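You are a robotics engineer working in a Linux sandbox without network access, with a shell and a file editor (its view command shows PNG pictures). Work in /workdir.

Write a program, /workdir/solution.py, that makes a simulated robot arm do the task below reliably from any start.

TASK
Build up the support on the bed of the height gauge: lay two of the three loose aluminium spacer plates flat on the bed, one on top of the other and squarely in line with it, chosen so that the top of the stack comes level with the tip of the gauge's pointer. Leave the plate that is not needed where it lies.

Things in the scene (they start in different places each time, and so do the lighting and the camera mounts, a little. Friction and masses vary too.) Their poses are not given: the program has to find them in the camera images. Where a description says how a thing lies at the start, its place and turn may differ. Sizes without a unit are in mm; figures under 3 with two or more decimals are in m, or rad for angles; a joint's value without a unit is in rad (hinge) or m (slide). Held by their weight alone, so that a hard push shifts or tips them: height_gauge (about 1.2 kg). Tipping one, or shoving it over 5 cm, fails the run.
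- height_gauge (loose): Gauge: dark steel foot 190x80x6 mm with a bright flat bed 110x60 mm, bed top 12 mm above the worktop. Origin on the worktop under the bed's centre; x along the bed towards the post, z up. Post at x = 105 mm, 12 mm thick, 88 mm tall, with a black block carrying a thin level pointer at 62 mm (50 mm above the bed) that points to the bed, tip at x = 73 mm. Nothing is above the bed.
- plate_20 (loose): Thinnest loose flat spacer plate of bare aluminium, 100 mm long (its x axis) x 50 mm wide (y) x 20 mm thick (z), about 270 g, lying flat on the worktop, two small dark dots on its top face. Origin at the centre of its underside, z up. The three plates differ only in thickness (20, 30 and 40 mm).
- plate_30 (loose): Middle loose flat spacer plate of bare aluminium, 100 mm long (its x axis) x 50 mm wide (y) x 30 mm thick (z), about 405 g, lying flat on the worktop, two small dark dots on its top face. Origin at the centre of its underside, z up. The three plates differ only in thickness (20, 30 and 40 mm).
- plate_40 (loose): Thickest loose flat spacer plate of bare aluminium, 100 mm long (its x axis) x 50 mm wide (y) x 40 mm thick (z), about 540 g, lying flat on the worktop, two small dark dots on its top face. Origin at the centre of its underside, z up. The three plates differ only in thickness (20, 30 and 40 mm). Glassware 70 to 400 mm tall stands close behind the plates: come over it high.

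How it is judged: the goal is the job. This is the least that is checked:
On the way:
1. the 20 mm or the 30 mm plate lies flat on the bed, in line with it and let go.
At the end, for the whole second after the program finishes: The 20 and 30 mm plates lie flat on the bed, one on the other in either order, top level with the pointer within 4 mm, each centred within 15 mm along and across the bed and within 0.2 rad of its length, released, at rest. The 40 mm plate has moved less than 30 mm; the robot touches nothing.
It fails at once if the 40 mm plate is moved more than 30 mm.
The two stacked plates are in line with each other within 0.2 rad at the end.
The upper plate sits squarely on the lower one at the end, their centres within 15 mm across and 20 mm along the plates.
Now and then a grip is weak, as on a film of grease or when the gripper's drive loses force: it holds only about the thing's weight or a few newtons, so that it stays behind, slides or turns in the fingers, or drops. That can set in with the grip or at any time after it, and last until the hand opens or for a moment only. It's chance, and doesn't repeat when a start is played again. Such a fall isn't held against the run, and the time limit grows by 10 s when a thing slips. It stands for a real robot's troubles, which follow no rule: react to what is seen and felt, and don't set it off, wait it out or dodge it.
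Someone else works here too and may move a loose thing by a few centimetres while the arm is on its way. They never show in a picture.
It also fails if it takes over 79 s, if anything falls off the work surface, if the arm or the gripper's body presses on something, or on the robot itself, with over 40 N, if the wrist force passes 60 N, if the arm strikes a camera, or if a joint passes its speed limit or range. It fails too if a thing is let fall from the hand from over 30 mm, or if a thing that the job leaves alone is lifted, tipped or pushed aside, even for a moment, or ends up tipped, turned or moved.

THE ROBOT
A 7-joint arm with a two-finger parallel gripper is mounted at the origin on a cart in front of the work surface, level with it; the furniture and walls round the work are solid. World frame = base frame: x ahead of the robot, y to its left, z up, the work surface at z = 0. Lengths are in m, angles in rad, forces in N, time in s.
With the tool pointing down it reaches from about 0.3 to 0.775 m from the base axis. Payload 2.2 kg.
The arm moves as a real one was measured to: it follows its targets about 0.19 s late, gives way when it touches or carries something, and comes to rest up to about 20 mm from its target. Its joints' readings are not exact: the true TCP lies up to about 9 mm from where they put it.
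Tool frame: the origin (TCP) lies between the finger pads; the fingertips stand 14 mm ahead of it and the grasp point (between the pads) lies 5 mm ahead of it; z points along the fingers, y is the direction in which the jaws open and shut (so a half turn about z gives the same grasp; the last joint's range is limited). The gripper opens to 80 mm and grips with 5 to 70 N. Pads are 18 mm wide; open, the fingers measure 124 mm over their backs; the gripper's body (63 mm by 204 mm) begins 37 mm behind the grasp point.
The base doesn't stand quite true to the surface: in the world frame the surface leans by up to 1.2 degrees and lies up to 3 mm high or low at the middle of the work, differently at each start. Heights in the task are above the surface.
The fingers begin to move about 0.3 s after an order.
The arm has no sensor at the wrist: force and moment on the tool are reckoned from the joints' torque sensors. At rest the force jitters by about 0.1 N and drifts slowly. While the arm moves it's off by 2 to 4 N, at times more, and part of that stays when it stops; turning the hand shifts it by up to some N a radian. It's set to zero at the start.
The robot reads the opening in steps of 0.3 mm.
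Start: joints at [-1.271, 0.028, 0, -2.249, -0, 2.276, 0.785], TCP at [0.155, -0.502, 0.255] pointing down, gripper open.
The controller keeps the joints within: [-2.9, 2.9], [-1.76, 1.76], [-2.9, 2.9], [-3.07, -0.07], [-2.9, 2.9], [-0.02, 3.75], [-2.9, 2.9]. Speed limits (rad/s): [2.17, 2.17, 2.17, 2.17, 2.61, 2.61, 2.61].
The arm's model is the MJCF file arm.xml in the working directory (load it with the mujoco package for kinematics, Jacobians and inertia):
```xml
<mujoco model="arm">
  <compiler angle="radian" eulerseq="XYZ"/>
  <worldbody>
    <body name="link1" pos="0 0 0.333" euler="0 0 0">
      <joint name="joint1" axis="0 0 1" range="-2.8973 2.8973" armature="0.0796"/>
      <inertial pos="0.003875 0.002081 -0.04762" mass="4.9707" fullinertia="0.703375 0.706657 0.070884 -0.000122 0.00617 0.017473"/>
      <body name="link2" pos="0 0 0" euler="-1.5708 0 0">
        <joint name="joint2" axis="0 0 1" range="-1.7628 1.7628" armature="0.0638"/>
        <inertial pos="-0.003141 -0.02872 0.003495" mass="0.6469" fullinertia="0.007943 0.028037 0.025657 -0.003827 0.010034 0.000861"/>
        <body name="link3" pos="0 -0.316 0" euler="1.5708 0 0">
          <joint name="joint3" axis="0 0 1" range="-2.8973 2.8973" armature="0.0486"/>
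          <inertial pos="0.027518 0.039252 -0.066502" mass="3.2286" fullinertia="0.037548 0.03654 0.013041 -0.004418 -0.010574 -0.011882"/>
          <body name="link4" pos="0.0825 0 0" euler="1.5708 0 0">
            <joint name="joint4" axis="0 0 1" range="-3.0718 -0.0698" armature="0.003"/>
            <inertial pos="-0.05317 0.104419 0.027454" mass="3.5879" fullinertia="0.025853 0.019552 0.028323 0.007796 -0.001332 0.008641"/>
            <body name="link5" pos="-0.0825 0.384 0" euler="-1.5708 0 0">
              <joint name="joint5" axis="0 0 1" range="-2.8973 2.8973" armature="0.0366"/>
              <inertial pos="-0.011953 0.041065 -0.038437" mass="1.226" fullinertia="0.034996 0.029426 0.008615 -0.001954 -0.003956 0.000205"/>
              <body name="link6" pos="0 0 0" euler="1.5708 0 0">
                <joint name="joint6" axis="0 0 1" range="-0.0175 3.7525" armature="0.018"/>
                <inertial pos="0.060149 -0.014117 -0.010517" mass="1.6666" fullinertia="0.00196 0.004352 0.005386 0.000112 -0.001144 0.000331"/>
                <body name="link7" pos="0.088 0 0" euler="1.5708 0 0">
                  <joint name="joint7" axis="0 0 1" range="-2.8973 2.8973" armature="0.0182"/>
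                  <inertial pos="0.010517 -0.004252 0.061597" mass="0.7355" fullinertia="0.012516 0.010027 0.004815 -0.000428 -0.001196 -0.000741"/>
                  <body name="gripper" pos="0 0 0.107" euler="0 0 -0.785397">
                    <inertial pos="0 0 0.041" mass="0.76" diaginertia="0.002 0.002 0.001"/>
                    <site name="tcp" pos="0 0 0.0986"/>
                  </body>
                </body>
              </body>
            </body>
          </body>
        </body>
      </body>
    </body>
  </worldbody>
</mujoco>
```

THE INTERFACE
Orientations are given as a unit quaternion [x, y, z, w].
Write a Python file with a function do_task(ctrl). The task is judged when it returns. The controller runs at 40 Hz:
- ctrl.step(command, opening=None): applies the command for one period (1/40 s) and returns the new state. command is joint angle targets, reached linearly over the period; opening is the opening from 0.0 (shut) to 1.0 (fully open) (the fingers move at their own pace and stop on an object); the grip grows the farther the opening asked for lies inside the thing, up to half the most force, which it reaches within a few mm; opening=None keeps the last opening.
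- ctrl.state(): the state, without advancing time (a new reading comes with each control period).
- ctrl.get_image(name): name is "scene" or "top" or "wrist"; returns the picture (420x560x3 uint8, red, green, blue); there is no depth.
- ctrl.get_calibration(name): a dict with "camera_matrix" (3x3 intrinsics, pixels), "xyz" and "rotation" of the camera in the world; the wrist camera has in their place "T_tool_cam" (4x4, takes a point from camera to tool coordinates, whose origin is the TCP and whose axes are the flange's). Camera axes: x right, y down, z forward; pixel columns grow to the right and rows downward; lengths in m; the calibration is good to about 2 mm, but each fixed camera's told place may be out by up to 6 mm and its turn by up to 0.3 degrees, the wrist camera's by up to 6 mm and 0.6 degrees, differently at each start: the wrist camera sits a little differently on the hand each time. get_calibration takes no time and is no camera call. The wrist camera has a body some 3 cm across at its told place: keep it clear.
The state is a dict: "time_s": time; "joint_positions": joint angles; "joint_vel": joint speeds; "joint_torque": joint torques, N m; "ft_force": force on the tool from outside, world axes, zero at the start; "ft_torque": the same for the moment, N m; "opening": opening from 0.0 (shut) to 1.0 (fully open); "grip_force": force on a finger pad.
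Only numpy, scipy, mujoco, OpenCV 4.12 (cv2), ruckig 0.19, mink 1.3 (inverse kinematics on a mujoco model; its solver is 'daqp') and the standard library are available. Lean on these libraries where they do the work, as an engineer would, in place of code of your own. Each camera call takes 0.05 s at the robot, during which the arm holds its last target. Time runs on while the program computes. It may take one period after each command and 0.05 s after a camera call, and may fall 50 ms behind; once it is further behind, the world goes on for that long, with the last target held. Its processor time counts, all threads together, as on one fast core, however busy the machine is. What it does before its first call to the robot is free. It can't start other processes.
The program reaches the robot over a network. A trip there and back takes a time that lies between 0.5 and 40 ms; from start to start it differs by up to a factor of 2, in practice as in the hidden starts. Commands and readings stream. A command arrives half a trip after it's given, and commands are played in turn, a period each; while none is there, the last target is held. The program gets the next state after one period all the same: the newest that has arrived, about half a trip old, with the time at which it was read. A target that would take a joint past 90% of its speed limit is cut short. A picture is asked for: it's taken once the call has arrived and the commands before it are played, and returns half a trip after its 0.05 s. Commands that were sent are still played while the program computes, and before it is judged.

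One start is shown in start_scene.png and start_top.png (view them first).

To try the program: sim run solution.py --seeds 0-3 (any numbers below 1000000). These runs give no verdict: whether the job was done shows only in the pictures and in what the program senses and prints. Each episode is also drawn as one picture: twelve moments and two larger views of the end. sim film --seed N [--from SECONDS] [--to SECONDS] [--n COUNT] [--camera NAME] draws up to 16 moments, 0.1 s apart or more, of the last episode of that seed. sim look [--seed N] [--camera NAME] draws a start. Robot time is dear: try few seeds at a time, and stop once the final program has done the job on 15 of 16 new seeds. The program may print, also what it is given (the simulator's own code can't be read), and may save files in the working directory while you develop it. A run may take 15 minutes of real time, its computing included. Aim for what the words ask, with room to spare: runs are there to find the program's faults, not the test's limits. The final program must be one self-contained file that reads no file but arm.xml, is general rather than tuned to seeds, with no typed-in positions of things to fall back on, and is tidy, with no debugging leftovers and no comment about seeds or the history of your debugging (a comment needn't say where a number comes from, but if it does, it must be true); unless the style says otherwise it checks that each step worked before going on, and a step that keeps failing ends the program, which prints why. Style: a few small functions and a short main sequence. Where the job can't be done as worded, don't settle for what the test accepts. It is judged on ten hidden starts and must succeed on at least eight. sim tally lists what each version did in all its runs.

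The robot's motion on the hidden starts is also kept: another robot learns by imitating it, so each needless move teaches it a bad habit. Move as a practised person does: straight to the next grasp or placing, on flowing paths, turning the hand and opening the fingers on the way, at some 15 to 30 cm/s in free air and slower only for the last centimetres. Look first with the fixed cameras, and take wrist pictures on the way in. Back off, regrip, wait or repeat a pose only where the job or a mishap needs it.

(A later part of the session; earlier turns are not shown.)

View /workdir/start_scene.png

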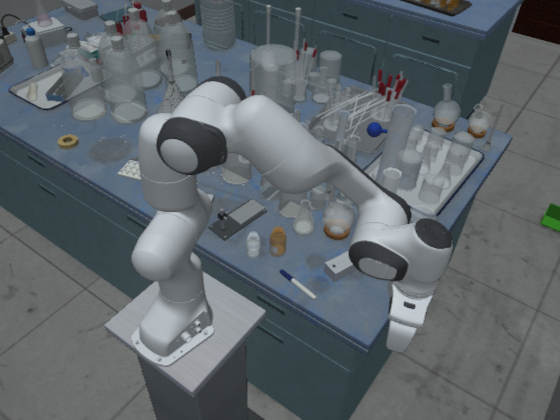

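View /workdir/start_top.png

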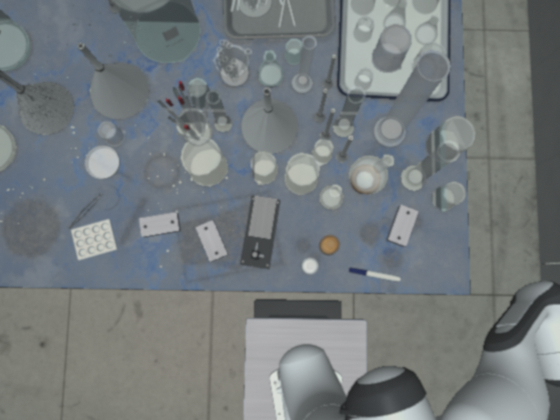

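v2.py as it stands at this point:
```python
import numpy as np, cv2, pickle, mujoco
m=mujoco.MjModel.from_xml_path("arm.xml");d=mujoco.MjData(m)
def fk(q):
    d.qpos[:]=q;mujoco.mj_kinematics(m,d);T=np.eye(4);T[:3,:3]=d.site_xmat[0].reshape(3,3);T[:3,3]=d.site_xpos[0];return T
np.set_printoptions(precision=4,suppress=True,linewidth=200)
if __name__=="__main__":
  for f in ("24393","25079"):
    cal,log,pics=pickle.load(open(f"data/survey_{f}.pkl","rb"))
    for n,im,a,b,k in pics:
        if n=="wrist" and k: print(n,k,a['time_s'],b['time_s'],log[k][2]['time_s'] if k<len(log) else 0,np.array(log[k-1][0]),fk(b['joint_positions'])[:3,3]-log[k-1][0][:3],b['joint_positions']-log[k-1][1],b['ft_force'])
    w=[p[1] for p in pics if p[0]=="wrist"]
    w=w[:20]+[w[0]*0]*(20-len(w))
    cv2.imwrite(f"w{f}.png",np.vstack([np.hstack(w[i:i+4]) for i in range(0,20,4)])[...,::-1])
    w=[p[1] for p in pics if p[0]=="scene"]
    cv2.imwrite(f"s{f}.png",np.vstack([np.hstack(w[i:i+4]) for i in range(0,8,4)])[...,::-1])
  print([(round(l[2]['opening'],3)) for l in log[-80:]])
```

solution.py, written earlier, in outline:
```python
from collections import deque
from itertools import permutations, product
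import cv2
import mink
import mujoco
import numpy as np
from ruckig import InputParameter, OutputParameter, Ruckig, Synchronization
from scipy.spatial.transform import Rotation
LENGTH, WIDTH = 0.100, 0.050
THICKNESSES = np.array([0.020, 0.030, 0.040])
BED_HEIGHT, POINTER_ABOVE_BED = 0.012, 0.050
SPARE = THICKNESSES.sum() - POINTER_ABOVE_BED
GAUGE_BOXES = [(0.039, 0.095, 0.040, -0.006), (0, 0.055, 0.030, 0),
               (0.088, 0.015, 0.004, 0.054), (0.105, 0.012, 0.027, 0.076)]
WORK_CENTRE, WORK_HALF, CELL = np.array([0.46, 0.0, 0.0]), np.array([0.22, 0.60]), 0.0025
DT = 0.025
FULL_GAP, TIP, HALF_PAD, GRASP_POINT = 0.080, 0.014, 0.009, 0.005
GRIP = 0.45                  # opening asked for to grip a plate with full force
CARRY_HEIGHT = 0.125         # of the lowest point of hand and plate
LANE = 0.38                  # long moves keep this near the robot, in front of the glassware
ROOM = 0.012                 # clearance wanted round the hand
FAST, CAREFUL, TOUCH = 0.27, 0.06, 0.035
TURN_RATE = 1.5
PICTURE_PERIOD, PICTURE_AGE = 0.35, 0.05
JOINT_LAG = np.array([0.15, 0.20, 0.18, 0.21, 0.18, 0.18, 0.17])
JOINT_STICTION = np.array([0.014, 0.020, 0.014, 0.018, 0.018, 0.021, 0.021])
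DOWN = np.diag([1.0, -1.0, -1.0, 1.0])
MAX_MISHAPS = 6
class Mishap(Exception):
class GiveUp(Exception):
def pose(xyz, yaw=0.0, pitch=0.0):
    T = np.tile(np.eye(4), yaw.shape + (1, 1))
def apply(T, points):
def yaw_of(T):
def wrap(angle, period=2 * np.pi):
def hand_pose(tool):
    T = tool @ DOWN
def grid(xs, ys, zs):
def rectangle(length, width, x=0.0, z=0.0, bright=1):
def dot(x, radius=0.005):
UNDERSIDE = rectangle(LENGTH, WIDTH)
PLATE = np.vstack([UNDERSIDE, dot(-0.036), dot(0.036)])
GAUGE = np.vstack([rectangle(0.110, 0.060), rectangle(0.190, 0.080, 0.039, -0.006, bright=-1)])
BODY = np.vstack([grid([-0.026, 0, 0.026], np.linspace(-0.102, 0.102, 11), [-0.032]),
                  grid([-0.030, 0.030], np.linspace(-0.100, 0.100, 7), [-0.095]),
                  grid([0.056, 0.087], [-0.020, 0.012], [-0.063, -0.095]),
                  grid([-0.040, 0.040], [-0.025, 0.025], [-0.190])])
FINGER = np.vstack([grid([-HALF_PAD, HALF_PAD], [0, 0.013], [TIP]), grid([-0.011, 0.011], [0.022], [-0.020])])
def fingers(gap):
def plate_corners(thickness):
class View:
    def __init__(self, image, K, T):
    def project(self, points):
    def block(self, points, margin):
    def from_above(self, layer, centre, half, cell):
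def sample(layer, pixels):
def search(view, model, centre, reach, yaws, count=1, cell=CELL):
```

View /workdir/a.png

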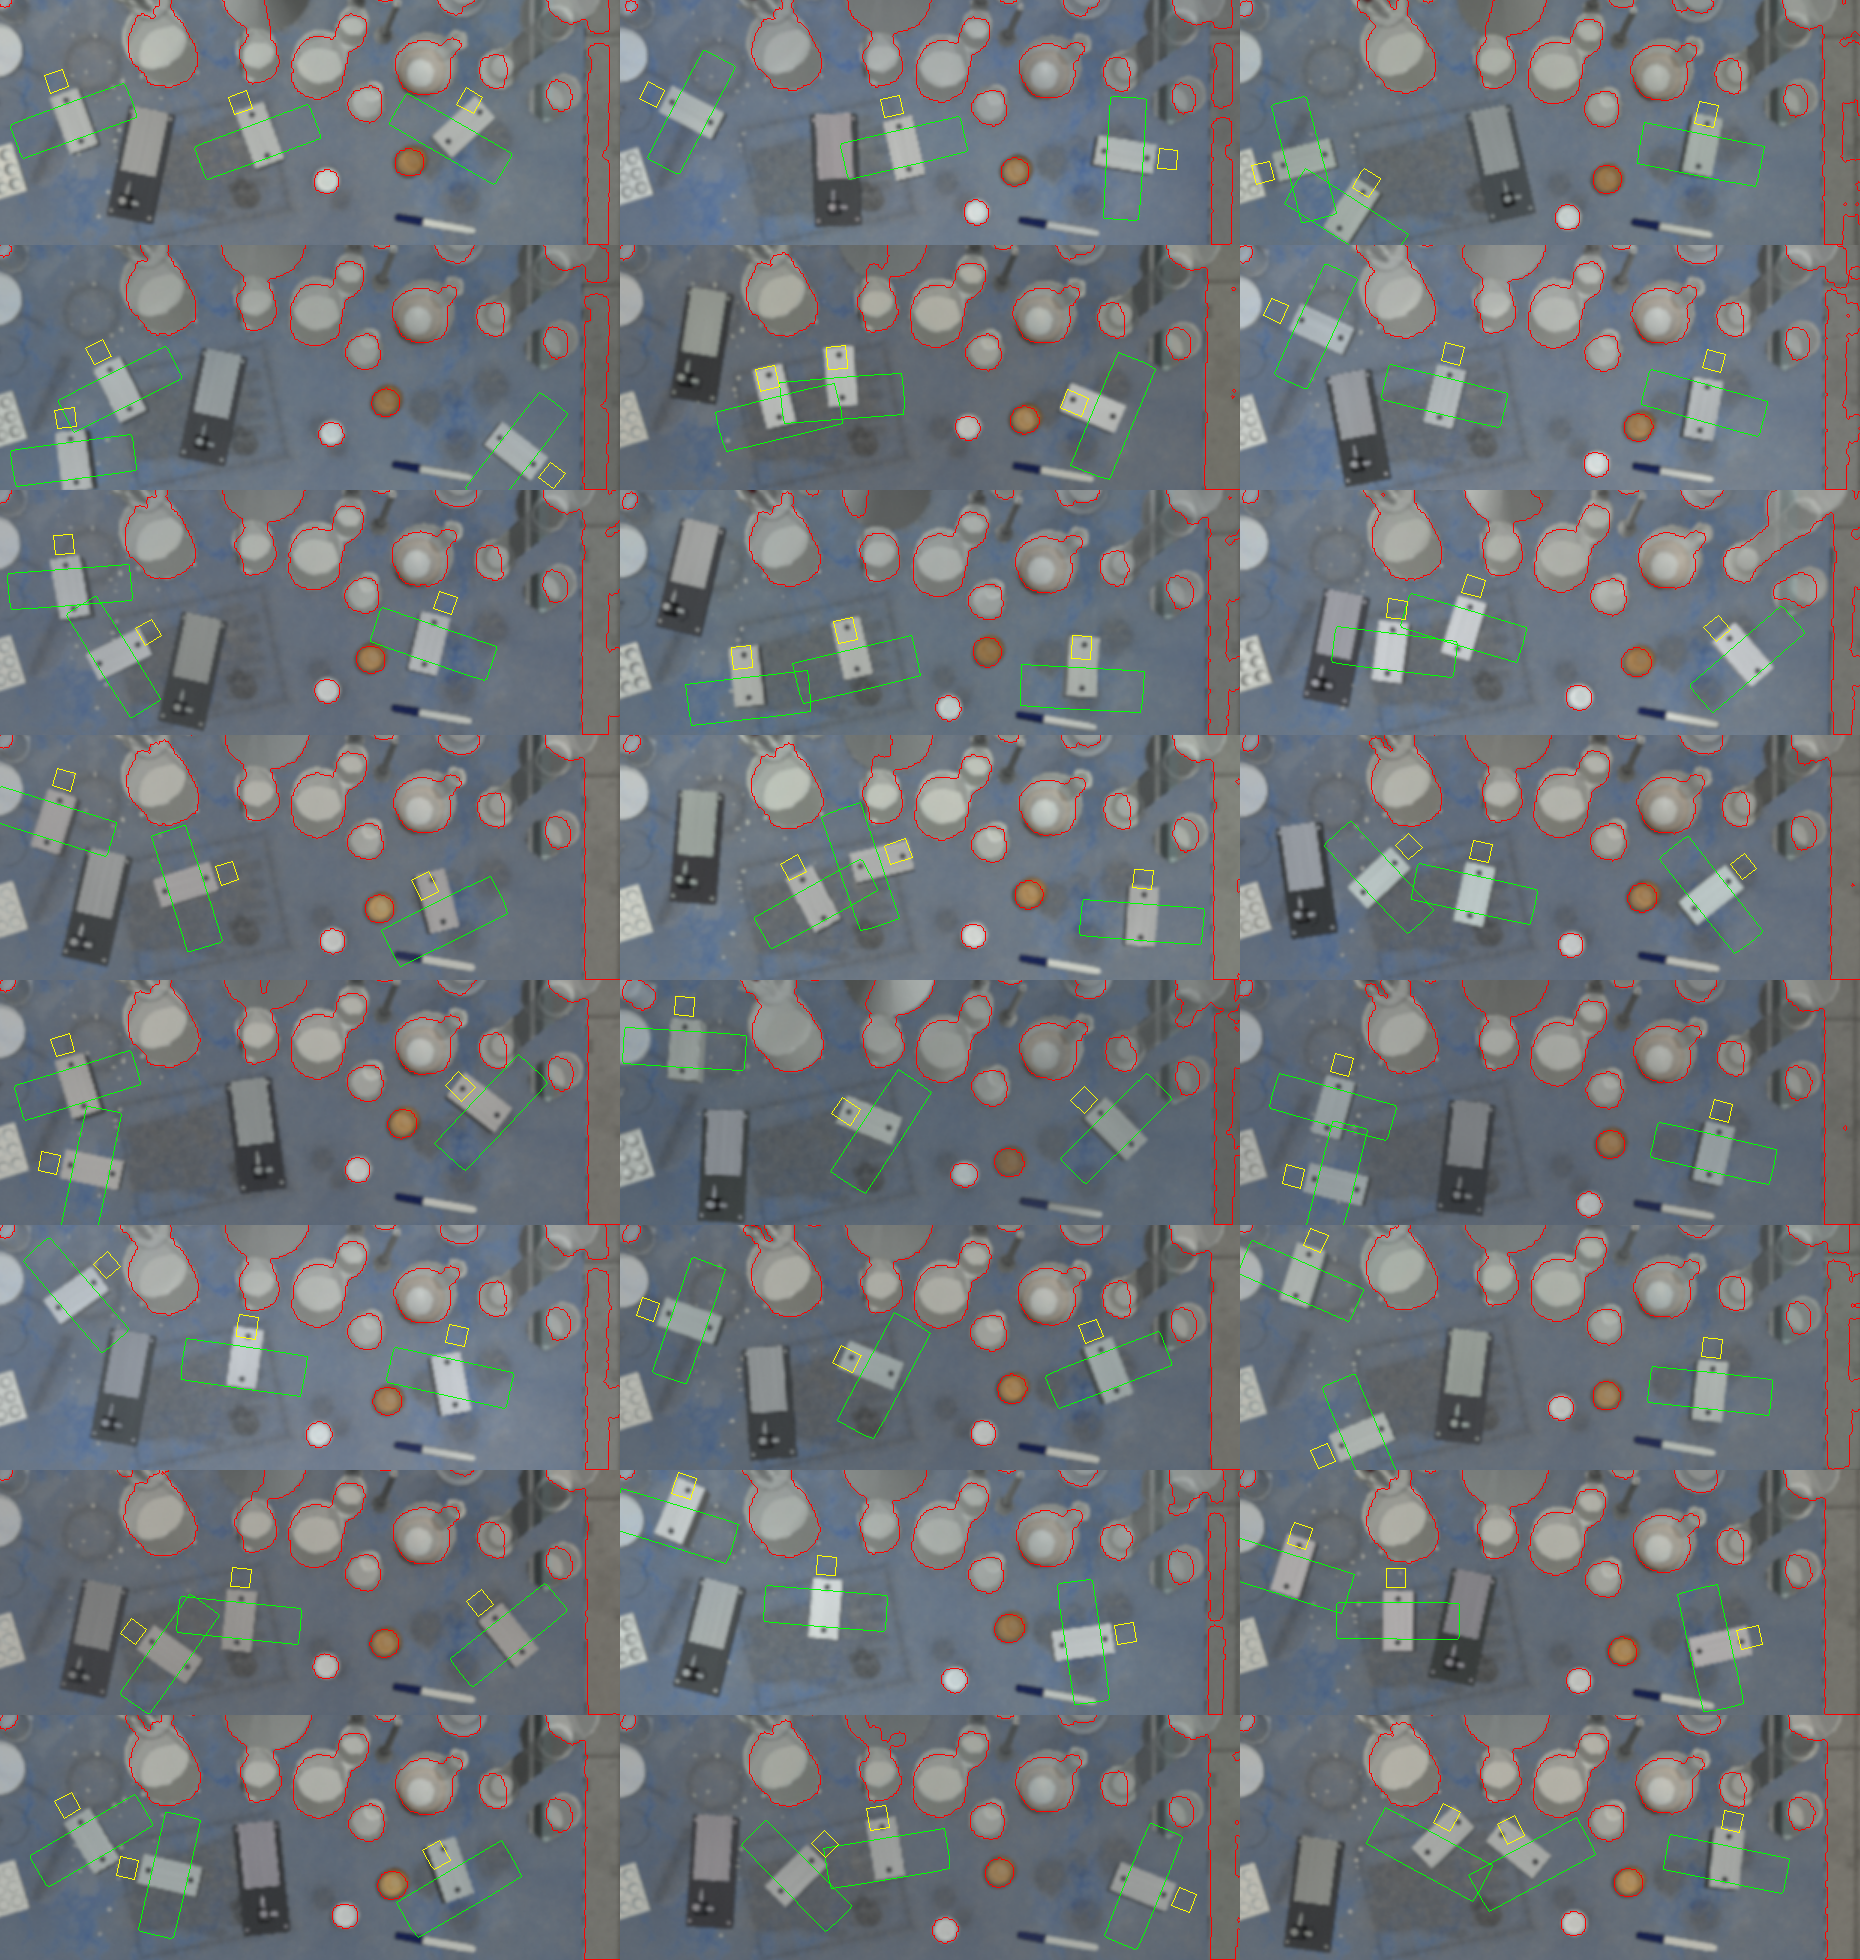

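```bash
cd /workdir; cat > go.sh <<'E'
cat solution.py dev_tail.py > dev.py; sim run dev.py --seeds $1 | grep -v -e "printed:" -e drawn | sed 's/(forces smoothed.*limit)//'
E
bash go.sh 2,3; cat data/run250799.txt
```

```text
seed 2: ran (30.59 s, 0.23 s of it while the program computed)
  peaks : {'wrist_N': 38.92, 'joint_speed': 0.88}; upsets: ['plate_20 was moved 19 mm at 12.4 s']
      0.1 grasp b t30 [ 3.142 -0.03   0.     0.3    0.   ] room 5 cpu 48
      1.3 grasp b t30 [ 3.142 -0.01  -0.22   0.4    0.   ] room 5 cpu 48
      1.7 grasp b t20 [ 3.142 -0.01  -0.22   0.4    0.   ] room 5 cpu 56
    2.1 s: the hand bumped into something on its way to a plate
      3.2 grasp b t20 [ 3.142 -0.03   0.     0.3    0.   ] room 2 cpu 52
    6.3 s: the fingers closed without gripping the plate
      7.7 grasp b t20 [ 3.142 -0.03   0.     0.3    0.   ] room 2 cpu 55
      13.5 grasp b t30 [ 0.   -0.01  0.    0.    0.  ] room 14 cpu 16
      14.0 grasp a t20 [ 0.   -0.01  0.    0.    0.  ] room 16 cpu 16
      20.8 grasp a t20 [0.    0.    0.    0.    0.007] room 3 cpu 23
    20.8 s: the hand bumped into something on its way to a plate
      21.9 grasp a t20 [0.  0.  0.  0.1 0. ] room 25 cpu 30
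      24.1 grasp a t20 [0.   0.01 0.   0.   0.  ] room 23 cpu 18
      26.6 grasp a t20 [0. 0. 0. 0. 0.] room 28 cpu 32
    Stopping: too many tries went wrong.
      final: ['20: -0.2 2.0 49.1 y-0.01', '30: 8.4 17.4 25.0 y-3.10'] [[1.9, 0.0, 0.0], [1.0, 0.0, 0.0], [0.0, 0.0, 0.0]]
      log 250799
seed 3: ran (15.58 s, 0.08 s of it while the program computed)
  peaks : {'wrist_N': 37.42, 'joint_speed': 0.8}; upsets: ['plate_20 was moved 25 mm at 5.9 s']
      0.1 grasp a t30 [ 3.142  0.     0.     0.1   -0.007] room 11 cpu 16
      7.5 grasp b t20 [0. 0. 0. 0. 0.] room 34 cpu 28
      9.3 grasp b t20 [0. 0. 0. 0. 0.] room 62 cpu 16
    Done: both plates lie squarely on the bed.
      final: ['30: -10.0 7.7 32.3 y3.14', '20: -8.9 0.8 56.1 y-3.11'] [[1.0, 4.0, 0.0], [0.0, 0.0, 0.0], [0.0, 0.0, 4.0]]
      log 243934
2 run
0.42 z250
0.84 z237
1.27 z191 | b 434.4 -234.0 25.7 y2.31 [0. 0. 0.]
1.69 z145 | b 436.7 -228.5 25.4 y2.31 [1. 0. 0.]
2.10 z129 | b 433.3 -227.4 26.2 y2.30 [1. 0. 0.]
3.14 z123 | b 433.5 -227.5 28.5 y2.30 [1. 0. 0.]
== rise done 3.24 [ 0.4488 -0.2101  0.1374 -0.4442 -0.22  ] [ 0.4553 -0.2172  0.1444 -0.4516 -0.2354] [1.4 0.7 0.8] 0.9999503105590062 0.0
3.58 z122 | b 431.7 -227.5 24.9 y2.30 [1. 0. 0.]
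4.02 z73 | b 432.8 -227.7 26.3 y2.30 [1. 0. 0.]
7.28 z56 | b 431.4 -228.2 29.0 y2.30 [1. 0. 0.]
7.72 z136 | b 431.8 -229.6 27.0 y2.31 [1. 0. 0.]
== rise done 7.74 [ 0.4129 -0.2053  0.1389 -0.5441  0.    ] [ 0.4057 -0.2021  0.1591 -0.5448 -0.0075] [1.4 0.3 1.2] 0.9999503105590062 0.0
8.12 z108 | b 431.9 -229.3 26.3 y2.31 [1. 0. 0.]
== pick done 9.70 [ 0.4118 -0.207   0.0263 -0.5366  0.    ] [ 0.4132 -0.2076  0.0266 -0.5416 -0.0061] [-0.6  1.5  0.6] 0.6794534161490683 31.238403790339362
9.79 z26 | held 26.5 9.8 -1.4 y-2.88 True p0.025
10.22 z82 | held 26.8 9.7 -0.1 y-2.88 True p0.061
10.67 z149 | held 26.8 9.7 -0.2 y-2.88 True p0.057
11.10 z148 | held 28.0 7.4 3.5 y-2.95 True p0.168
11.54 z153 | c 419.7 118.2 41.9 y0.34 [0. 0. 0.] | held 28.1 7.3 3.4 y-2.95 True p0.167
11.97 z153 | G 413.7 313.3 16.4 y2.93 | held 28.1 7.3 3.2 y-2.95 True p0.158
12.42 z144 | G 411.4 317.5 15.8 y2.92 | a 446.8 432.9 28.6 y0.34 [1. 0. 0.] | held 28.1 7.4 3.5 y-2.95 True p0.163
12.85 z93 | a 461.4 418.7 28.8 y0.34 [1.9 0.  0. ] | held 28.1 7.3 3.2 y-2.95 True p0.160
== place done 13.47 [ 0.3849  0.3067  0.0446 -0.0388 -0.1453] [ 0.3828  0.3075  0.0428 -0.0465 -0.1452] [-1.3  2.3  0.5] 0.7403478260869565 0.28058732612407766
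13.57 z45 | b 410.2 304.4 45.7 y-0.17 [1. 0. 0.]
14.00 z86 | G 409.3 313.0 18.6 y2.92 | a 462.3 419.2 30.7 y0.34 [1.9 0.  0. ] | b 410.9 304.6 48.3 y-0.17 [1. 0. 0.]
14.44 z139 | G 410.9 315.0 14.5 y2.93 | a 461.5 422.7 25.7 y0.35 [1.9 0.  0. ] | b 412.6 306.7 44.3 y-0.15 [1. 0. 0.]
14.88 z111 | a 461.1 416.4 25.1 y0.32 [1.9 0.  0. ]
== pick done 16.10 [ 0.4516  0.4132  0.0251  0.3226 -0.    ] [ 0.4571  0.4166  0.0287  0.3211 -0.0165] [-1.6  3.4  2. ] 0.6185590062111801 34.926937222480774
16.19 z25 | held 2.2 1.3 0.0 y3.13 True p0.039
16.62 z81 | held 2.3 1.2 0.5 y3.13 True p0.029
17.04 z146 | b 407.9 299.1 41.7 y-0.19 [1. 0. 0.] | held 2.2 1.3 0.1 y3.13 True p0.040
17.45 z146 | held 2.3 1.3 0.3 y3.13 True p0.030
17.87 z146 | held 2.3 1.2 0.4 y3.13 True p0.028
18.30 z145 | held 2.3 1.2 -0.0 y3.13 True p0.035
18.74 z145 | held 2.4 1.2 0.1 y3.13 True p0.032
19.18 z145 | held 2.1 1.3 -0.9 y3.13 True p0.072
19.62 z137 | held 2.8 1.4 5.6 y-3.14 True p0.079
== place done 20.77 [ 0.417   0.3185  0.0667  2.9558 -0.077 ] [ 0.4146  0.3159  0.0607  2.9632 -0.092 ] [-2.8  2.8 19.8] 0.7435527950310558 11.793437099258881
21.80 z128 | a 413.4 316.4 68.0 y2.97 [1.9 0.  0. ]
== rise done 21.88 [ 0.4116  0.3125  0.1378  2.9577 -0.    ] [0.4104 0.3111 0.141  2.9489 0.0036] [-3.2 -1.7 -0.1] 0.9999503105590062 0.0
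22.24 z120 | a 413.1 316.8 64.9 y2.97 [1.9 0.  0. ]
== pick done 23.14 [ 0.4131  0.3168  0.0649  3.0738 -0.    ] [0.417  0.3188 0.0623 3.0902 0.0059] [-2.9 -1.8  1.5] 0.6249689440993788 34.51504168987931
23.23 z65 | held 5.4 2.0 -5.7 y-3.08 True p0.053
== place done 24.05 [ 0.4162  0.3106  0.0614  2.9386 -0.075 ] [ 0.4177  0.3072  0.0613  2.9154 -0.0885] [-2.2  2.1  3.1] 0.7435527950310558 1.0356635499192635
24.14 z61 | a 411.7 305.8 64.8 y2.88 [1.9 0.  0. ]
24.55 z101 | G 420.0 314.2 16.6 y2.92
== pick done 25.68 [0.4021 0.3084 0.0648 2.8812 0.    ] [ 0.3954  0.3048  0.0628  2.868  -0.0063] [-2.7 -0.8  2.9] 0.6377888198757764 35.323535955762964
25.77 z65 | held -15.9 1.7 -7.6 y3.05 True p-0.048
== place done 26.62 [0.4088 0.3189 0.0624 2.8185 0.0713] [0.4088 0.318  0.0611 2.8194 0.0624] [-3.  -0.2  3.1] 0.7499627329192545 2.0718746069815097
26.70 z62 | a 425.3 312.6 70.8 y2.87 [1.9 0.  0. ]
27.12 z102 | a 429.0 311.4 69.1 y2.93 [1.9 0.  0. ]
27.55 z107 | a 427.7 311.9 67.4 y2.93 [1.9 0.  0. ]
== pick done 28.40 [0.4277 0.3119 0.0674 2.9307 0.    ] [4.3190e-01 3.1300e-01 6.6200e-02 2.9219e+00 1.0000e-03] [-3.6 -0.7  0.1] 0.6185590062111801 34.90722477436066
28.49 z67 | held 4.3 1.4 -1.7 y3.14 True p0.066
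== place done 29.24 [ 0.4258  0.3121  0.0654  2.8954 -0.0586] [ 0.4235  0.3098  0.0637  2.8993 -0.0599] [-3.5 -1.3  0.7] 0.7435527950310558 0.0
```

```bash
cd /workdir; python -c "import matplotlib" ; cat data/run243934.txt; cat > pl.py <<'E'
import sys,pickle,numpy as np,cv2
from v2 import fk
import solution as S
L=pickle.load(open("data/run%s.pkl"%sys.argv[1],"rb"))
t0,t1=(float(sys.argv[2]),float(sys.argv[3])) if len(sys.argv)>2 else (0,99)
st=[s for s in L["steps"] if t0<=s[0]<=t1]
t=np.array([s[0] for s in st]);ref=np.array([s[1] for s in st]);me=np.array([S.hand_pose(fk(s[3]['joint_positions'])) for s in st])
F=np.array([s[3]['ft_force'] for s in st])
def panel(ys,name,cols,W=1800,H=230):
    im=np.full((H,W,3),255,np.uint8);lo,hi=np.min(ys),np.max(ys)+1e-9
    X=lambda t_:(60+(t_-t[0])/(t[-1]-t[0])*(W-70));Y=lambda y:H-15-(y-lo)/(hi-lo)*(H-30)
    for k in range(int(t[0])+1,int(t[-1])+1): cv2.line(im,(int(X(k)),0),(int(X(k)),H),(220,220,220));cv2.putText(im,str(k),(int(X(k)),H-2),0,.4,(0,0,0))
    for y in list(np.linspace(lo,hi,5))+[0]: cv2.line(im,(60,int(Y(y))),(W,int(Y(y))),(220,220,220) if y else (150,150,150));cv2.putText(im,"%.1f"%y,(0,int(Y(y))+4),0,.4,(0,0,0))
    for y,c in zip(ys,cols): cv2.polylines(im,[(np.c_[X(t),Y(y)]*16).astype(np.int32)],False,c,1,cv2.LINE_AA,4)
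    cv2.putText(im,name,(70,15),0,.5,(0,0,0));return im
C=[(0,0,255),(0,160,0),(255,0,0),(0,0,0),(200,0,200),(0,180,180),(120,120,120)]
v=np.gradient(me[:,:3],t,axis=0)
cv2.imwrite("a.png",np.vstack([panel([*(me[:,:3].T*1e3),*(ref[:,:3].T*1e3)],"xyz",C[:3]+[(170,170,170)]*3,H=330),panel(np.c_[(me-ref)[:,:3]*1e3,(me-ref)[:,3:]*100].T,"err xyz mm, yaw pitch crad",C),panel([*(v.T*100),np.linalg.norm(v,axis=1)*100],"vel cm/s",C),panel(np.array([s[3]['joint_vel'] for s in st]).T,"qd",C),panel(F.T,"force",C),panel([[s[3]['opening']*80 for s in st],[s[4]*80 for s in st],[s[3]['grip_force'] for s in st]],"open, cmd, grip",C)]))
P=[p for p in L["pics"] if t0<=p[0]<=t1][:24];o=[]
for p in P:
    im=cv2.resize(p[2],None,fx=.75,fy=.75,interpolation=cv2.INTER_AREA)[...,::-1].copy();cv2.putText(im,"%.2f"%p[0],(5,20),0,.7,(0,255,255),2);o.append(im)
o+=[o[0]*0]*(-len(o)%4)
cv2.imwrite("b.png",np.vstack([np.hstack(o[i:i+4]) for i in range(0,len(o),4)]))
E
python pl.py 250799 0 16.5
```

View /workdir/a.png

View /workdir/b.png

```text
0.42 z242 | a 395.2 -299.0 26.5 y1.40 [0. 2. 0.]
0.82 z189
1.23 z147 | a 396.6 -293.6 28.6 y1.39 [1. 3. 0.]
1.65 z131 | a 394.0 -293.0 28.7 y1.39 [1. 3. 0.]
2.06 z58 | a 393.1 -292.5 26.9 y1.39 [1. 4. 0.]
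== pick done 2.93 [ 0.3862 -0.2912  0.0199 -1.6513  0.    ] [ 3.8700e-01 -2.9280e-01  1.8000e-02 -1.6535e+00 -1.6000e-03] [ 0.6 -1.8 -1. ] 0.6281739130434781 34.30918065647688
3.01 z20 | held -1.3 3.2 -11.7 y-3.12 True p0.015
3.43 z71 | held -0.7 2.2 -15.0 y-3.09 True p0.094
3.84 z141 | held -0.6 2.2 -15.2 y-3.09 True p0.098
4.24 z142 | held -0.7 2.1 -15.3 y-3.09 True p0.102
4.65 z142 | held -0.7 2.1 -15.2 y-3.09 True p0.102
5.08 z142 | c 409.4 79.6 41.6 y0.23 [0. 0. 1.] | held -0.6 2.0 -15.3 y-3.09 True p0.101
5.51 z142 | c 408.2 84.3 40.4 y0.21 [0. 0. 1.] | held -0.7 2.1 -15.2 y-3.09 True p0.100
5.93 z139 | G 414.1 202.2 15.6 y-3.11 | c 405.4 81.6 38.5 y0.19 [0. 0. 1.] | held -0.8 2.1 -16.2 y-3.09 True p0.143
6.36 z77 | held -0.7 2.1 -15.2 y-3.09 True p0.100
== place done 7.48 [ 0.4209  0.1964  0.0338  0.0613 -0.1051] [ 0.4228  0.1975  0.0344  0.071  -0.1106] [-2.8 -1.2 -2.3] 0.727527950310559 0.0
7.57 z34
7.99 z85 | G 413.3 200.9 20.5 y-3.11 | a 422.0 195.8 44.2 y0.02 [1. 4. 0.]
8.43 z139 | G 413.0 203.6 10.7 y-3.11 | a 422.9 197.8 42.4 y0.03 [1. 4. 0.] | c 405.7 83.5 38.7 y0.19 [0. 0. 3.]
8.85 z139
9.28 z139 | b 458.4 463.8 24.6 y1.07 [0. 0. 0.]
9.71 z96 | b 457.0 463.8 24.3 y1.07 [0. 0. 0.]
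== pick done 10.71 [ 0.457   0.4638  0.0243  1.0732 -0.    ] [ 0.4596  0.4699  0.0271  1.0707 -0.0162] [-3.4 -2.5  4.8] 0.6185590062111801 35.32864809036255
10.78 z24 | held -7.9 0.8 -2.1 y-3.14 True p0.062
11.22 z75 | held -8.0 0.8 -2.1 y-3.14 True p0.062
11.62 z144 | held -7.9 0.9 -2.1 y-3.14 True p0.066
12.05 z145 | held -7.9 0.9 -2.2 y-3.14 True p0.064
12.47 z144 | a 422.2 196.9 43.1 y0.01 [1. 4. 0.] | c 402.7 80.2 35.6 y0.19 [0. 0. 3.] | held -8.1 1.0 -1.6 y-3.14 True p0.044
12.90 z122 | a 423.1 196.1 43.1 y0.03 [1. 4. 0.] | c 404.6 81.9 39.1 y0.19 [0. 0. 4.] | held -7.8 1.0 -2.1 y-3.14 True p0.055
== place done 13.60 [ 0.4228  0.2035  0.0621  0.0555 -0.0647] [ 0.4249  0.2046  0.0594  0.064  -0.0645] [-1.1 -0.1 -2.5] 0.753167701863354 0.0
14.03 z96 | b 421.9 203.0 66.8 y0.06 [0. 0. 0.]
== rise done 14.28 [ 0.4228  0.2035  0.1374  0.0555 -0.0647] [ 0.4195  0.2008  0.1537  0.0584 -0.0697] [-1.8 -1.1 -0.7] 0.9005962732919254 0.0
Traceback (most recent call last):
  File "<string>", line 1, in <module>
    import matplotlib
ModuleNotFoundError: No module named 'matplotlib'
```

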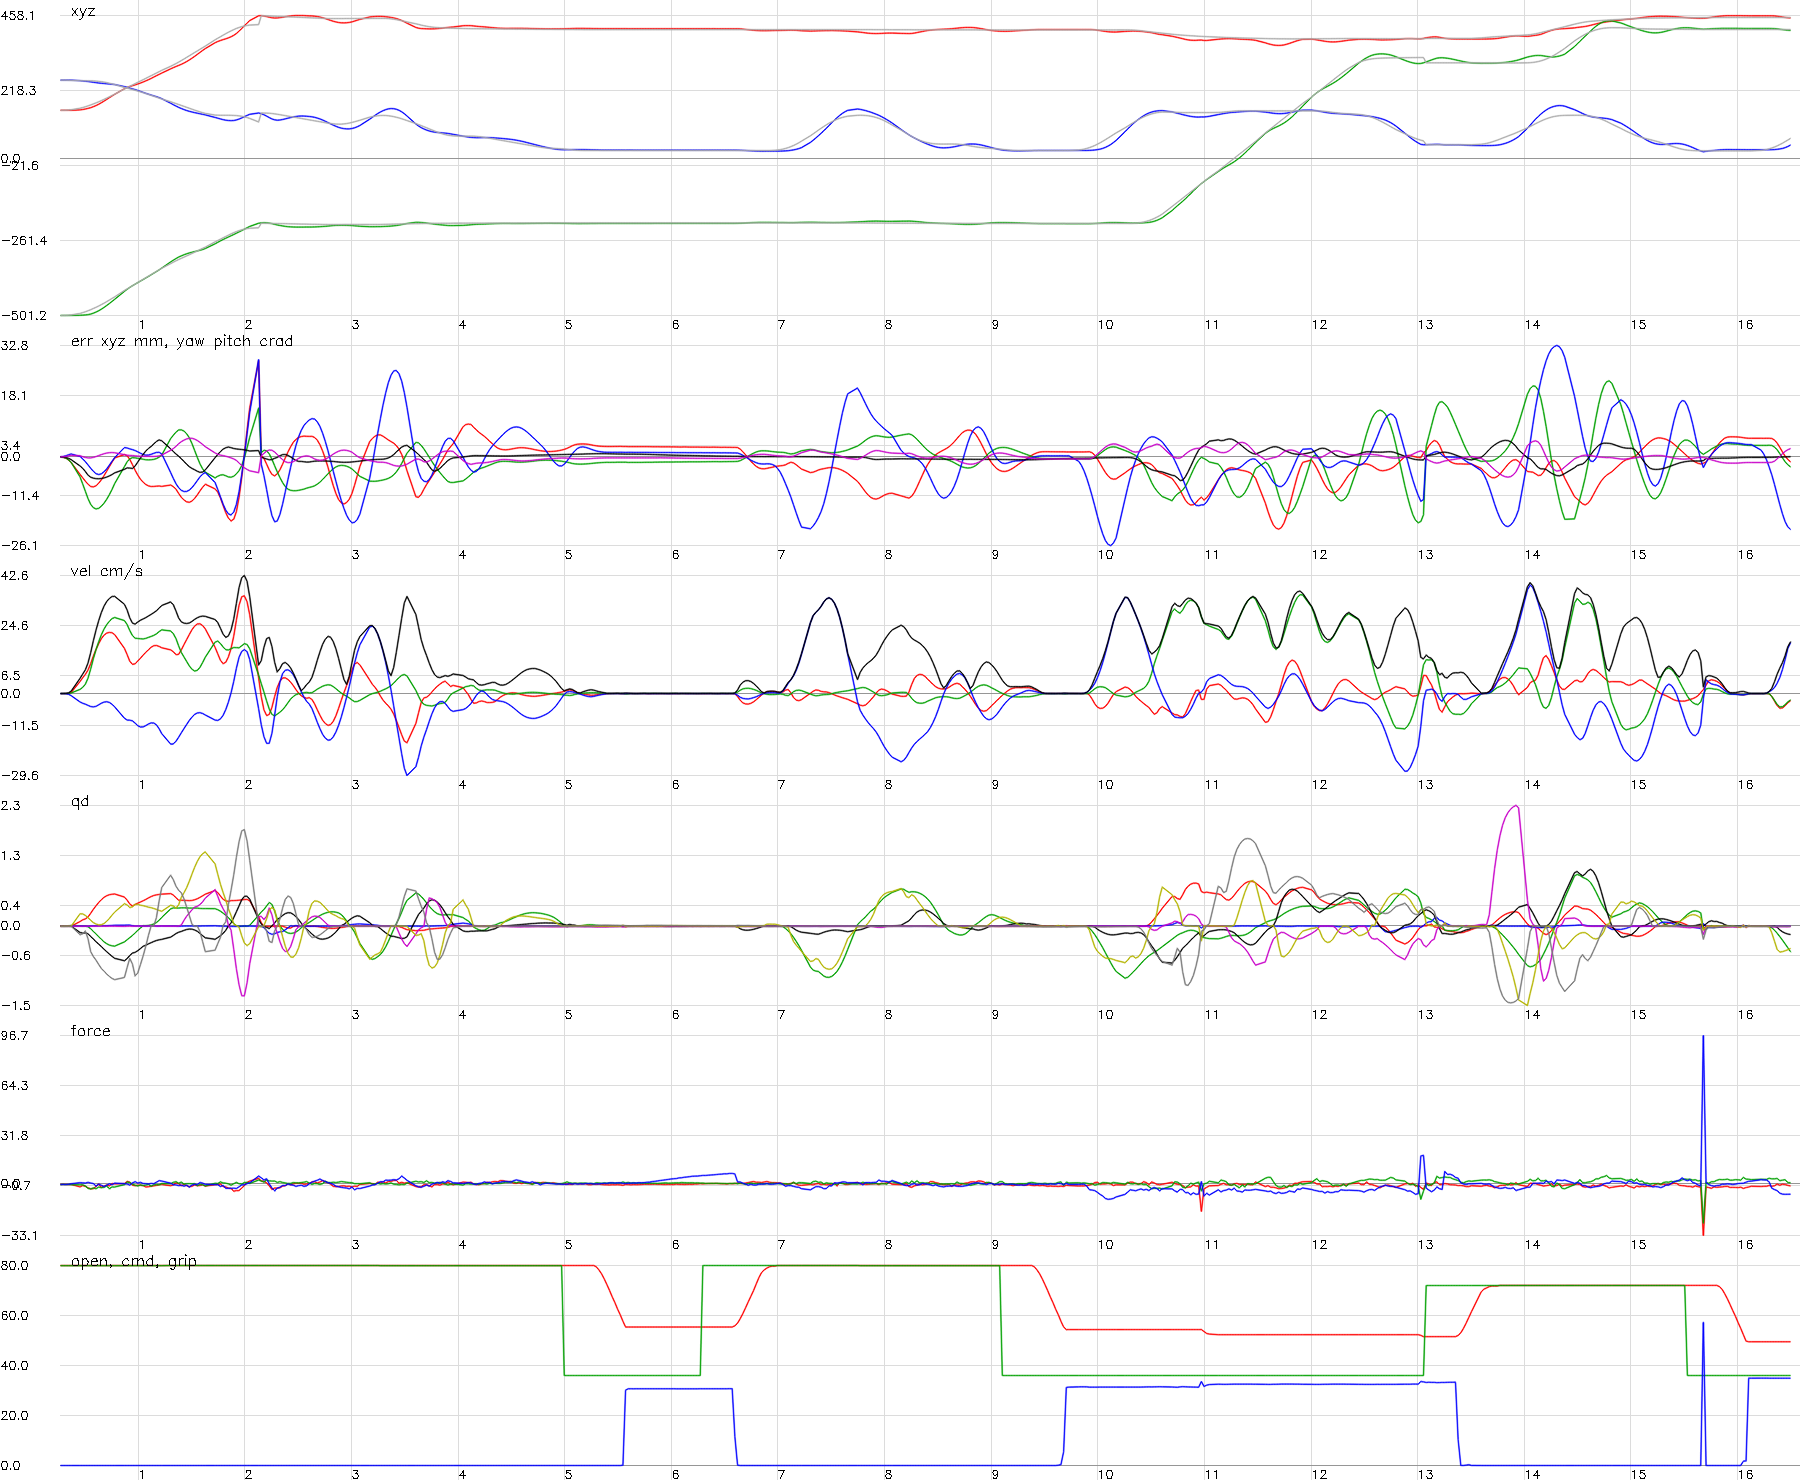

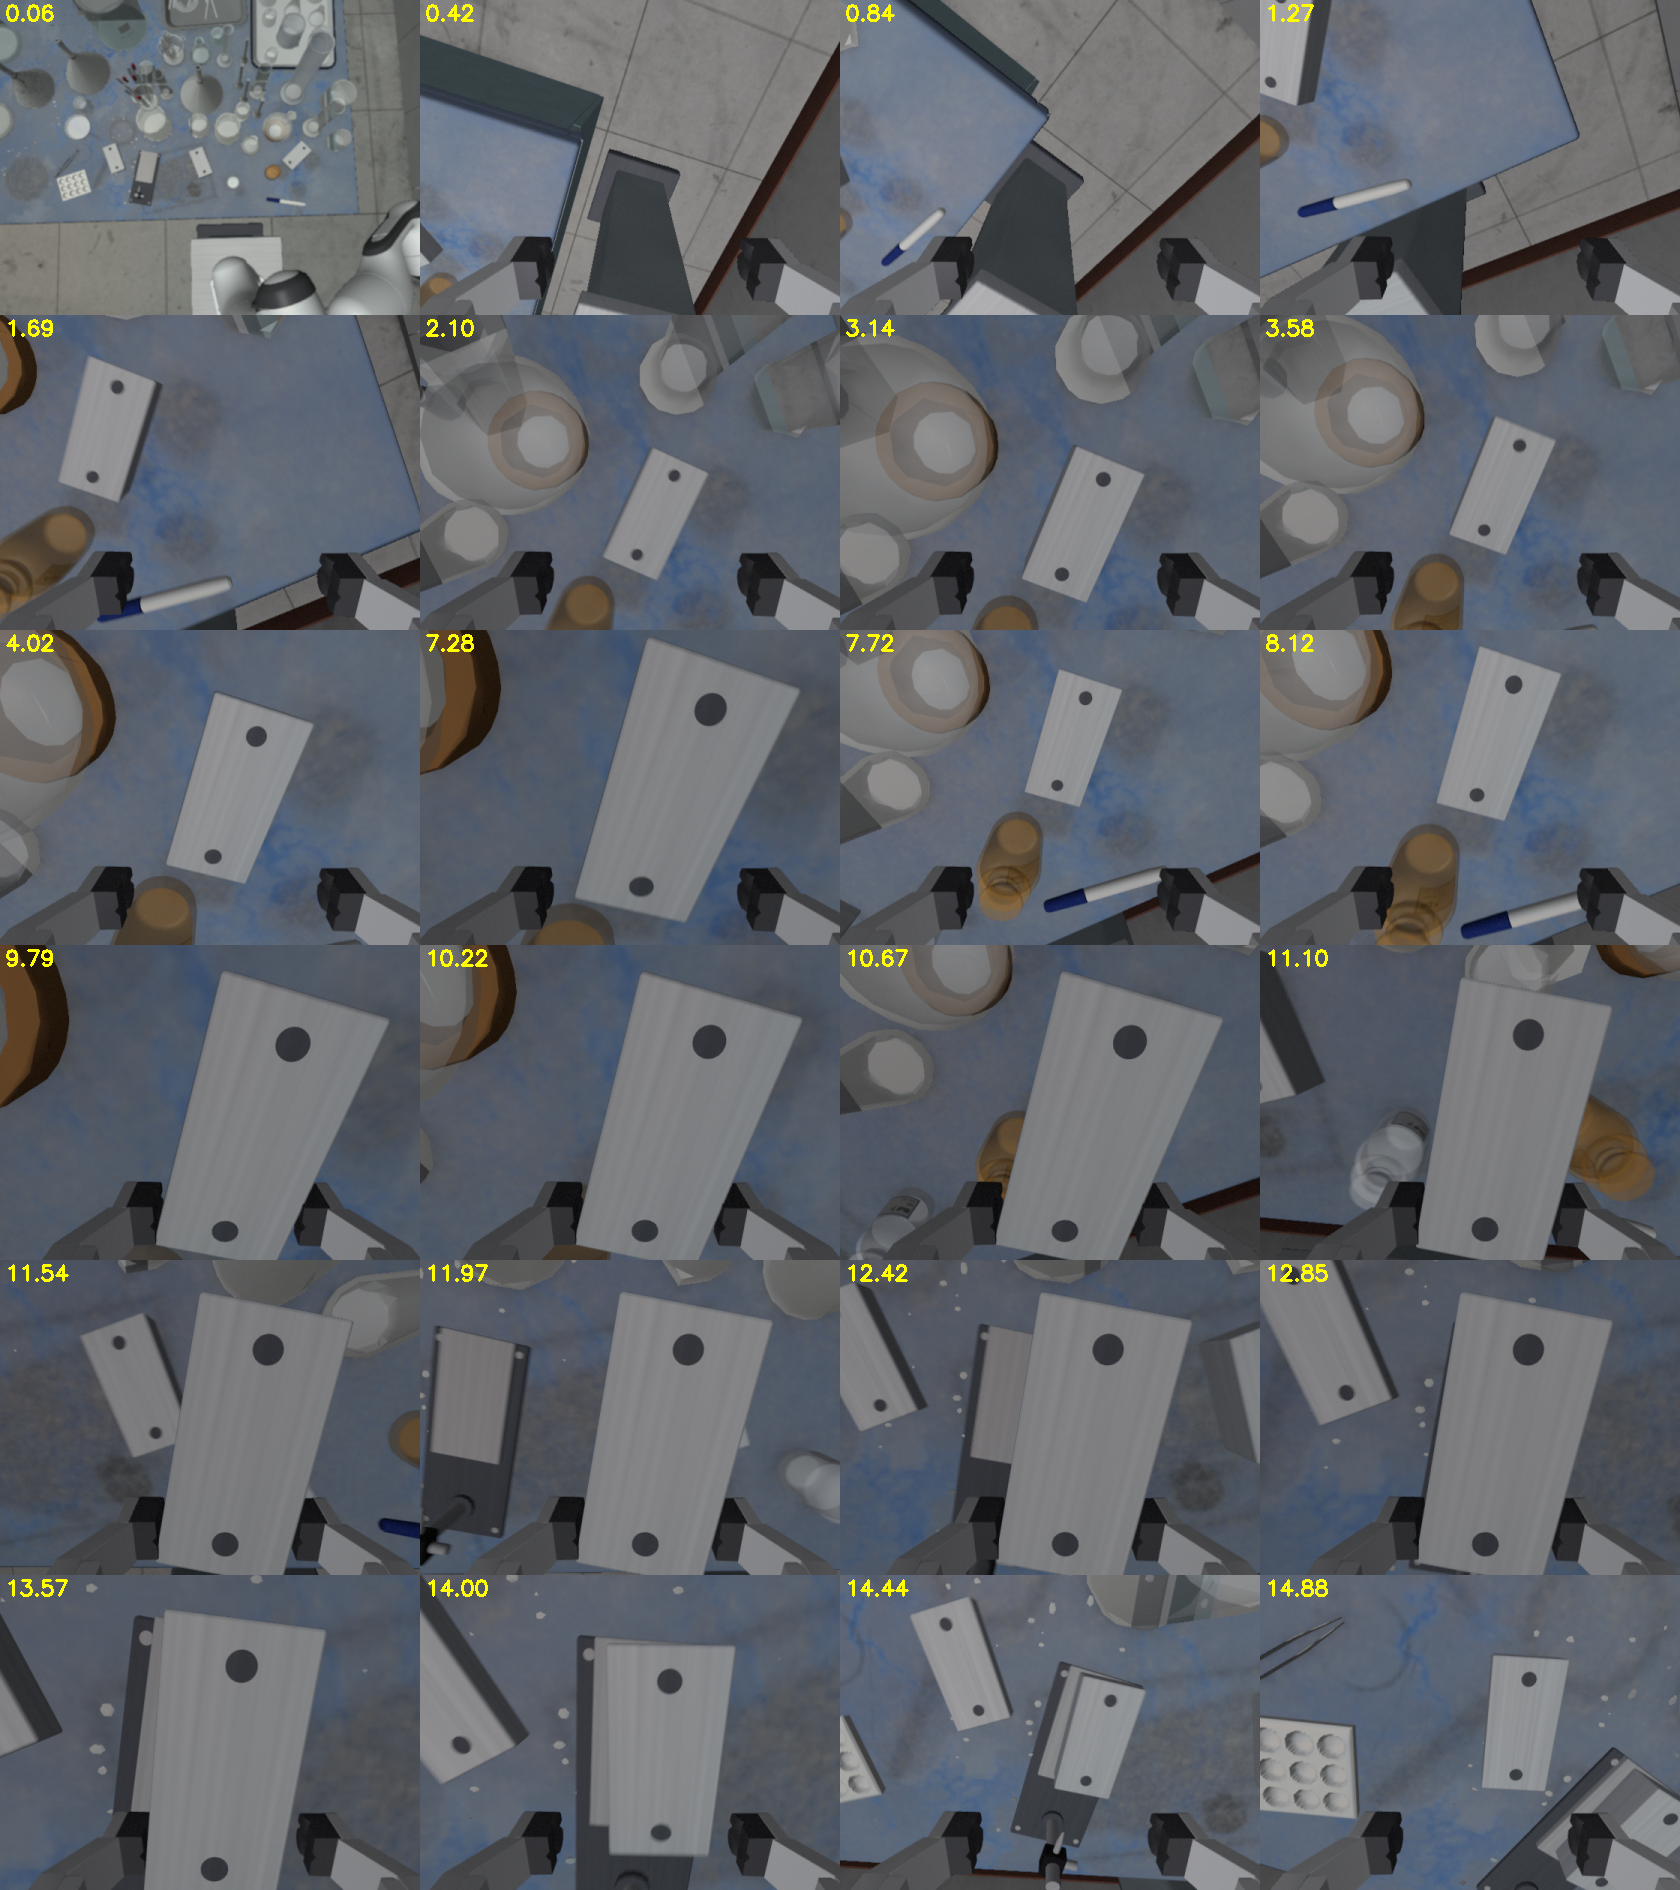

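```bash
cd /workdir; cat > idn.py <<'E'
from v2 import *
import glob
from scipy.signal import savgol_filter, lfilter
runs=[]
for f in sorted(glob.glob("data/survey*")+glob.glob("data/probe*")):
    cal,log,pics=pickle.load(open(f,"rb"))
    if "probe" in f: log=log[:-42]
    t=np.array([l[-1]['time_s'] for l in log]);c=np.array([l[-2] for l in log]);q=np.array([l[-1]['joint_positions'] for l in log]);v=np.array([l[-1]['joint_vel'] for l in log])
    T=np.arange(t[0],t[-1],.005);I=lambda tt,y:np.array([np.interp(T,tt,k) for k in y.T]).T
    tc=np.c_[t-.02499,t].ravel();cc=np.stack([np.vstack([c[:1],c[:-1]]),c],1).reshape(-1,7)
    Q,V,Cm=I(t,q),I(t,v),I(tc,cc);A=savgol_filter(V,15,2,deriv=1,delta=.005,axis=0)
    tau=[];Js=[]
    m.opt.gravity[:]=0
    for k in range(len(T)):
        d.qpos[:]=Q[k];d.qvel[:]=V[k];d.qacc[:]=A[k];mujoco.mj_inverse(m,d);tau.append(d.qfrc_inverse.copy())
        J=np.zeros((6,7));mujoco.mj_jacSite(m,d,J[:3],J[3:],0);Js.append(J)
    runs.append((T,Q,V,A,Cm,np.array(tau),np.array(Js)))
pickle.dump(runs,open("data/id.pkl","wb"))
for j in (0,1,3,5,6):
  res=[]
  for dl in (0,2,4,6,8,10,14):
   for tf in (0.001,.02,.04,.07,.1):
    X=[];Y=[]
    for T,Q,V,A,Cm,tau,Js in runs:
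        al=1-np.exp(-.005/tf);c=lfilter([al],[1,al-1],Cm-Cm[0],axis=0)+Cm[0];c=np.roll(c,dl,0)
        ok=(abs(V[:,j])>.03)&(T>T[0]+.1)
        X.append(np.c_[V[:,j],tau[:,j],np.sign(V[:,j]),np.ones(len(T))][ok]);Y.append((c-Q)[ok,j])
    X=np.vstack(X);Y=np.concatenate(Y);x=np.linalg.lstsq(X,Y,rcond=None)[0];res.append((np.std(X@x-Y),dl*5,tf,x))
  for r in sorted(res,key=lambda r:r[0])[:3]: print(j+1,"%.4f"%r[0],*r[1:])
E
python idn.py
cat > t6.py <<'E'
import sys,pickle,numpy as np,cv2, solution as S
np.set_printoptions(precision=1,suppress=True,linewidth=220)
for r,tt,g in (("250799",1.69,(436.7,-228.5,25.4,2.31)),("243934",1.23,(396.6,-293.6,28.6,1.39)),("243934",9.28,(458.4,463.8,24.6,1.07))):
    L=pickle.load(open("data/run%s.pkl"%r,"rb"));p=min(L["pics"],key=lambda p:abs(p[0]-tt));c=L["cal"]["wrist"]
    v=S.View(p[2],c["camera_matrix"],p[3]@c["T_tool_cam"]);T,mt,sn=S.refine(v,S.PLATE,S.pose(np.array(g[:3])/1e3,g[3]),[0,1,2,5]);print(mt,sn,S.thickness_votes(v,T))
    T6=S.refine(v,S.PLATE,T,[0,1,2,3,4,5]);print("6dof",T6[0][2,:3]*1e3,T6[0][:3,3]*1e3,T6[1])
    depths=np.arange(0,.0465,.002)
    for o in np.unique(S.UNDERSIDE[:,3:],axis=0):
        edge=S.apply(T,S.UNDERSIDE[(S.UNDERSIDE[:,3:]==o).all(1),:3]);ray=v.eye-edge.mean(0);pp=.01*(ray@T[:3,:3]@o)/ray[2]*v.focal/np.linalg.norm(ray)
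        if pp>1: print(o,pp);print(np.median(S.sample(v.rgb,v.project(edge[:,None]-depths[:,None]*T[:3,2])),0).T)
E
python t6.py
```

```text
1 0.0039 50 0.07 [ 0.0772  0.0048  0.0087 -0.0044]
1 0.0039 40 0.1 [ 0.0591  0.0049  0.0082 -0.0044]
1 0.0040 40 0.07 [ 0.0852  0.0056  0.0092 -0.0044]
2 0.0062 50 0.1 [ 0.1161  0.007   0.0166 -0.0185]
2 0.0062 40 0.1 [ 0.1234  0.0081  0.017  -0.0184]
2 0.0063 70 0.07 [ 0.1274  0.0063  0.0166 -0.0185]
4 0.0072 70 0.1 [ 0.094   0.0011  0.0153 -0.0041]
4 0.0074 70 0.07 [ 0.1223  0.0014  0.0157 -0.0041]
4 0.0077 50 0.1 [ 0.1119  0.0029  0.0155 -0.0041]
6 0.0054 70 0.04 [ 0.0714 -0.0376  0.0279 -0.0122]
6 0.0057 70 0.02 [ 0.0904 -0.0445  0.0279 -0.0124]
6 0.0059 50 0.07 [ 0.0594 -0.0396  0.0281 -0.012 ]
7 0.0053 70 0.1 [ 0.032  -0.0072  0.0225 -0.0022]
7 0.0055 50 0.1 [ 0.0511  0.0225  0.0228 -0.0023]
7 0.0056 70 0.07 [ 0.0599 -0.0283  0.0234 -0.0024]
0.875 1.0 [1. 0. 0.]
6dof [-43.4 -26.8 998.7] [ 436.3 -228.6   26.7] 0.9431818181818182
[0. 1. 0.] 3.9062742270944173
[[105.   87.7  71.7  58.9  53.4  52.6  51.8  51.5  51.9  51.9  51.6  54.4  61.2  67.3  71.5  77.4  81.3  85.1  87.5  87.9  87.8  88.4  88.8  87.8]
 [105.5  88.9  73.6  60.7  54.6  53.6  53.2  53.   52.8  53.   53.4  56.2  64.4  72.4  77.6  83.2  88.3  92.3  95.3  96.2  95.9  95.8  96.   96.2]
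 [108.9  92.3  77.   63.2  57.1  56.   56.   55.7  55.5  55.9  56.1  61.1  70.5  80.2  89.4  97.5 103.9 110.2 113.5 114.1 113.5 112.9 113.9 113.2]]
0.7727272727272727 1.0 [1. 1. 0.]
6dof [  5.6 -25.5 999.7] [ 396.7 -293.3   28.3] 0.7727272727272727
[-1.  0.  0.] 7.959144950352454
[[118.4  78.5  75.9  76.   76.   75.9  75.6  75.5  74.9  75.   74.8  75.6  74.9  75.3  82.4  98.3 105.6 106.4 106.2 106.7 106.9 106.5 106.6 107.1]
 [121.7  80.3  78.2  78.1  77.9  78.   77.7  77.4  77.1  77.1  76.5  77.3  76.9  76.7  87.  108.2 117.2 117.9 117.7 117.5 118.5 117.1 118.  118.5]
 [125.3  83.   80.   79.8  79.9  80.   80.   79.6  79.5  79.   79.3  79.5  79.4  79.4  94.8 124.7 134.7 135.4 136.  135.5 136.2 136.  136.6 136.3]]
[0. 1. 0.] 2.430630232379311
[[118.3  99.4  86.1  80.   78.1  78.3  78.6  78.3  77.7  77.   79.6  86.4  93.3  98.9 105.4 106.4 107.3 107.4 108.5 109.4 109.2 110.5 110.4 110. ]
 [121.3 102.3  88.6  82.3  80.4  80.9  80.6  80.1  79.8  79.4  82.8  92.5 105.1 110.4 116.1 117.4 118.5 118.7 119.5 120.1 120.4 120.4 121.5 120.5]
 [125.9 105.1  91.   84.2  82.5  83.   82.6  82.2  81.8  82.   88.1 102.9 119.4 126.8 133.3 135.5 136.5 136.7 136.6 136.3 136.7 137.  137.6 137.4]]
0.9886363636363636 1.0 [0. 0. 0.]
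6dof [-10.7 -24.4 999.6] [458.4 463.9  24.3] 0.9772727272727273
```

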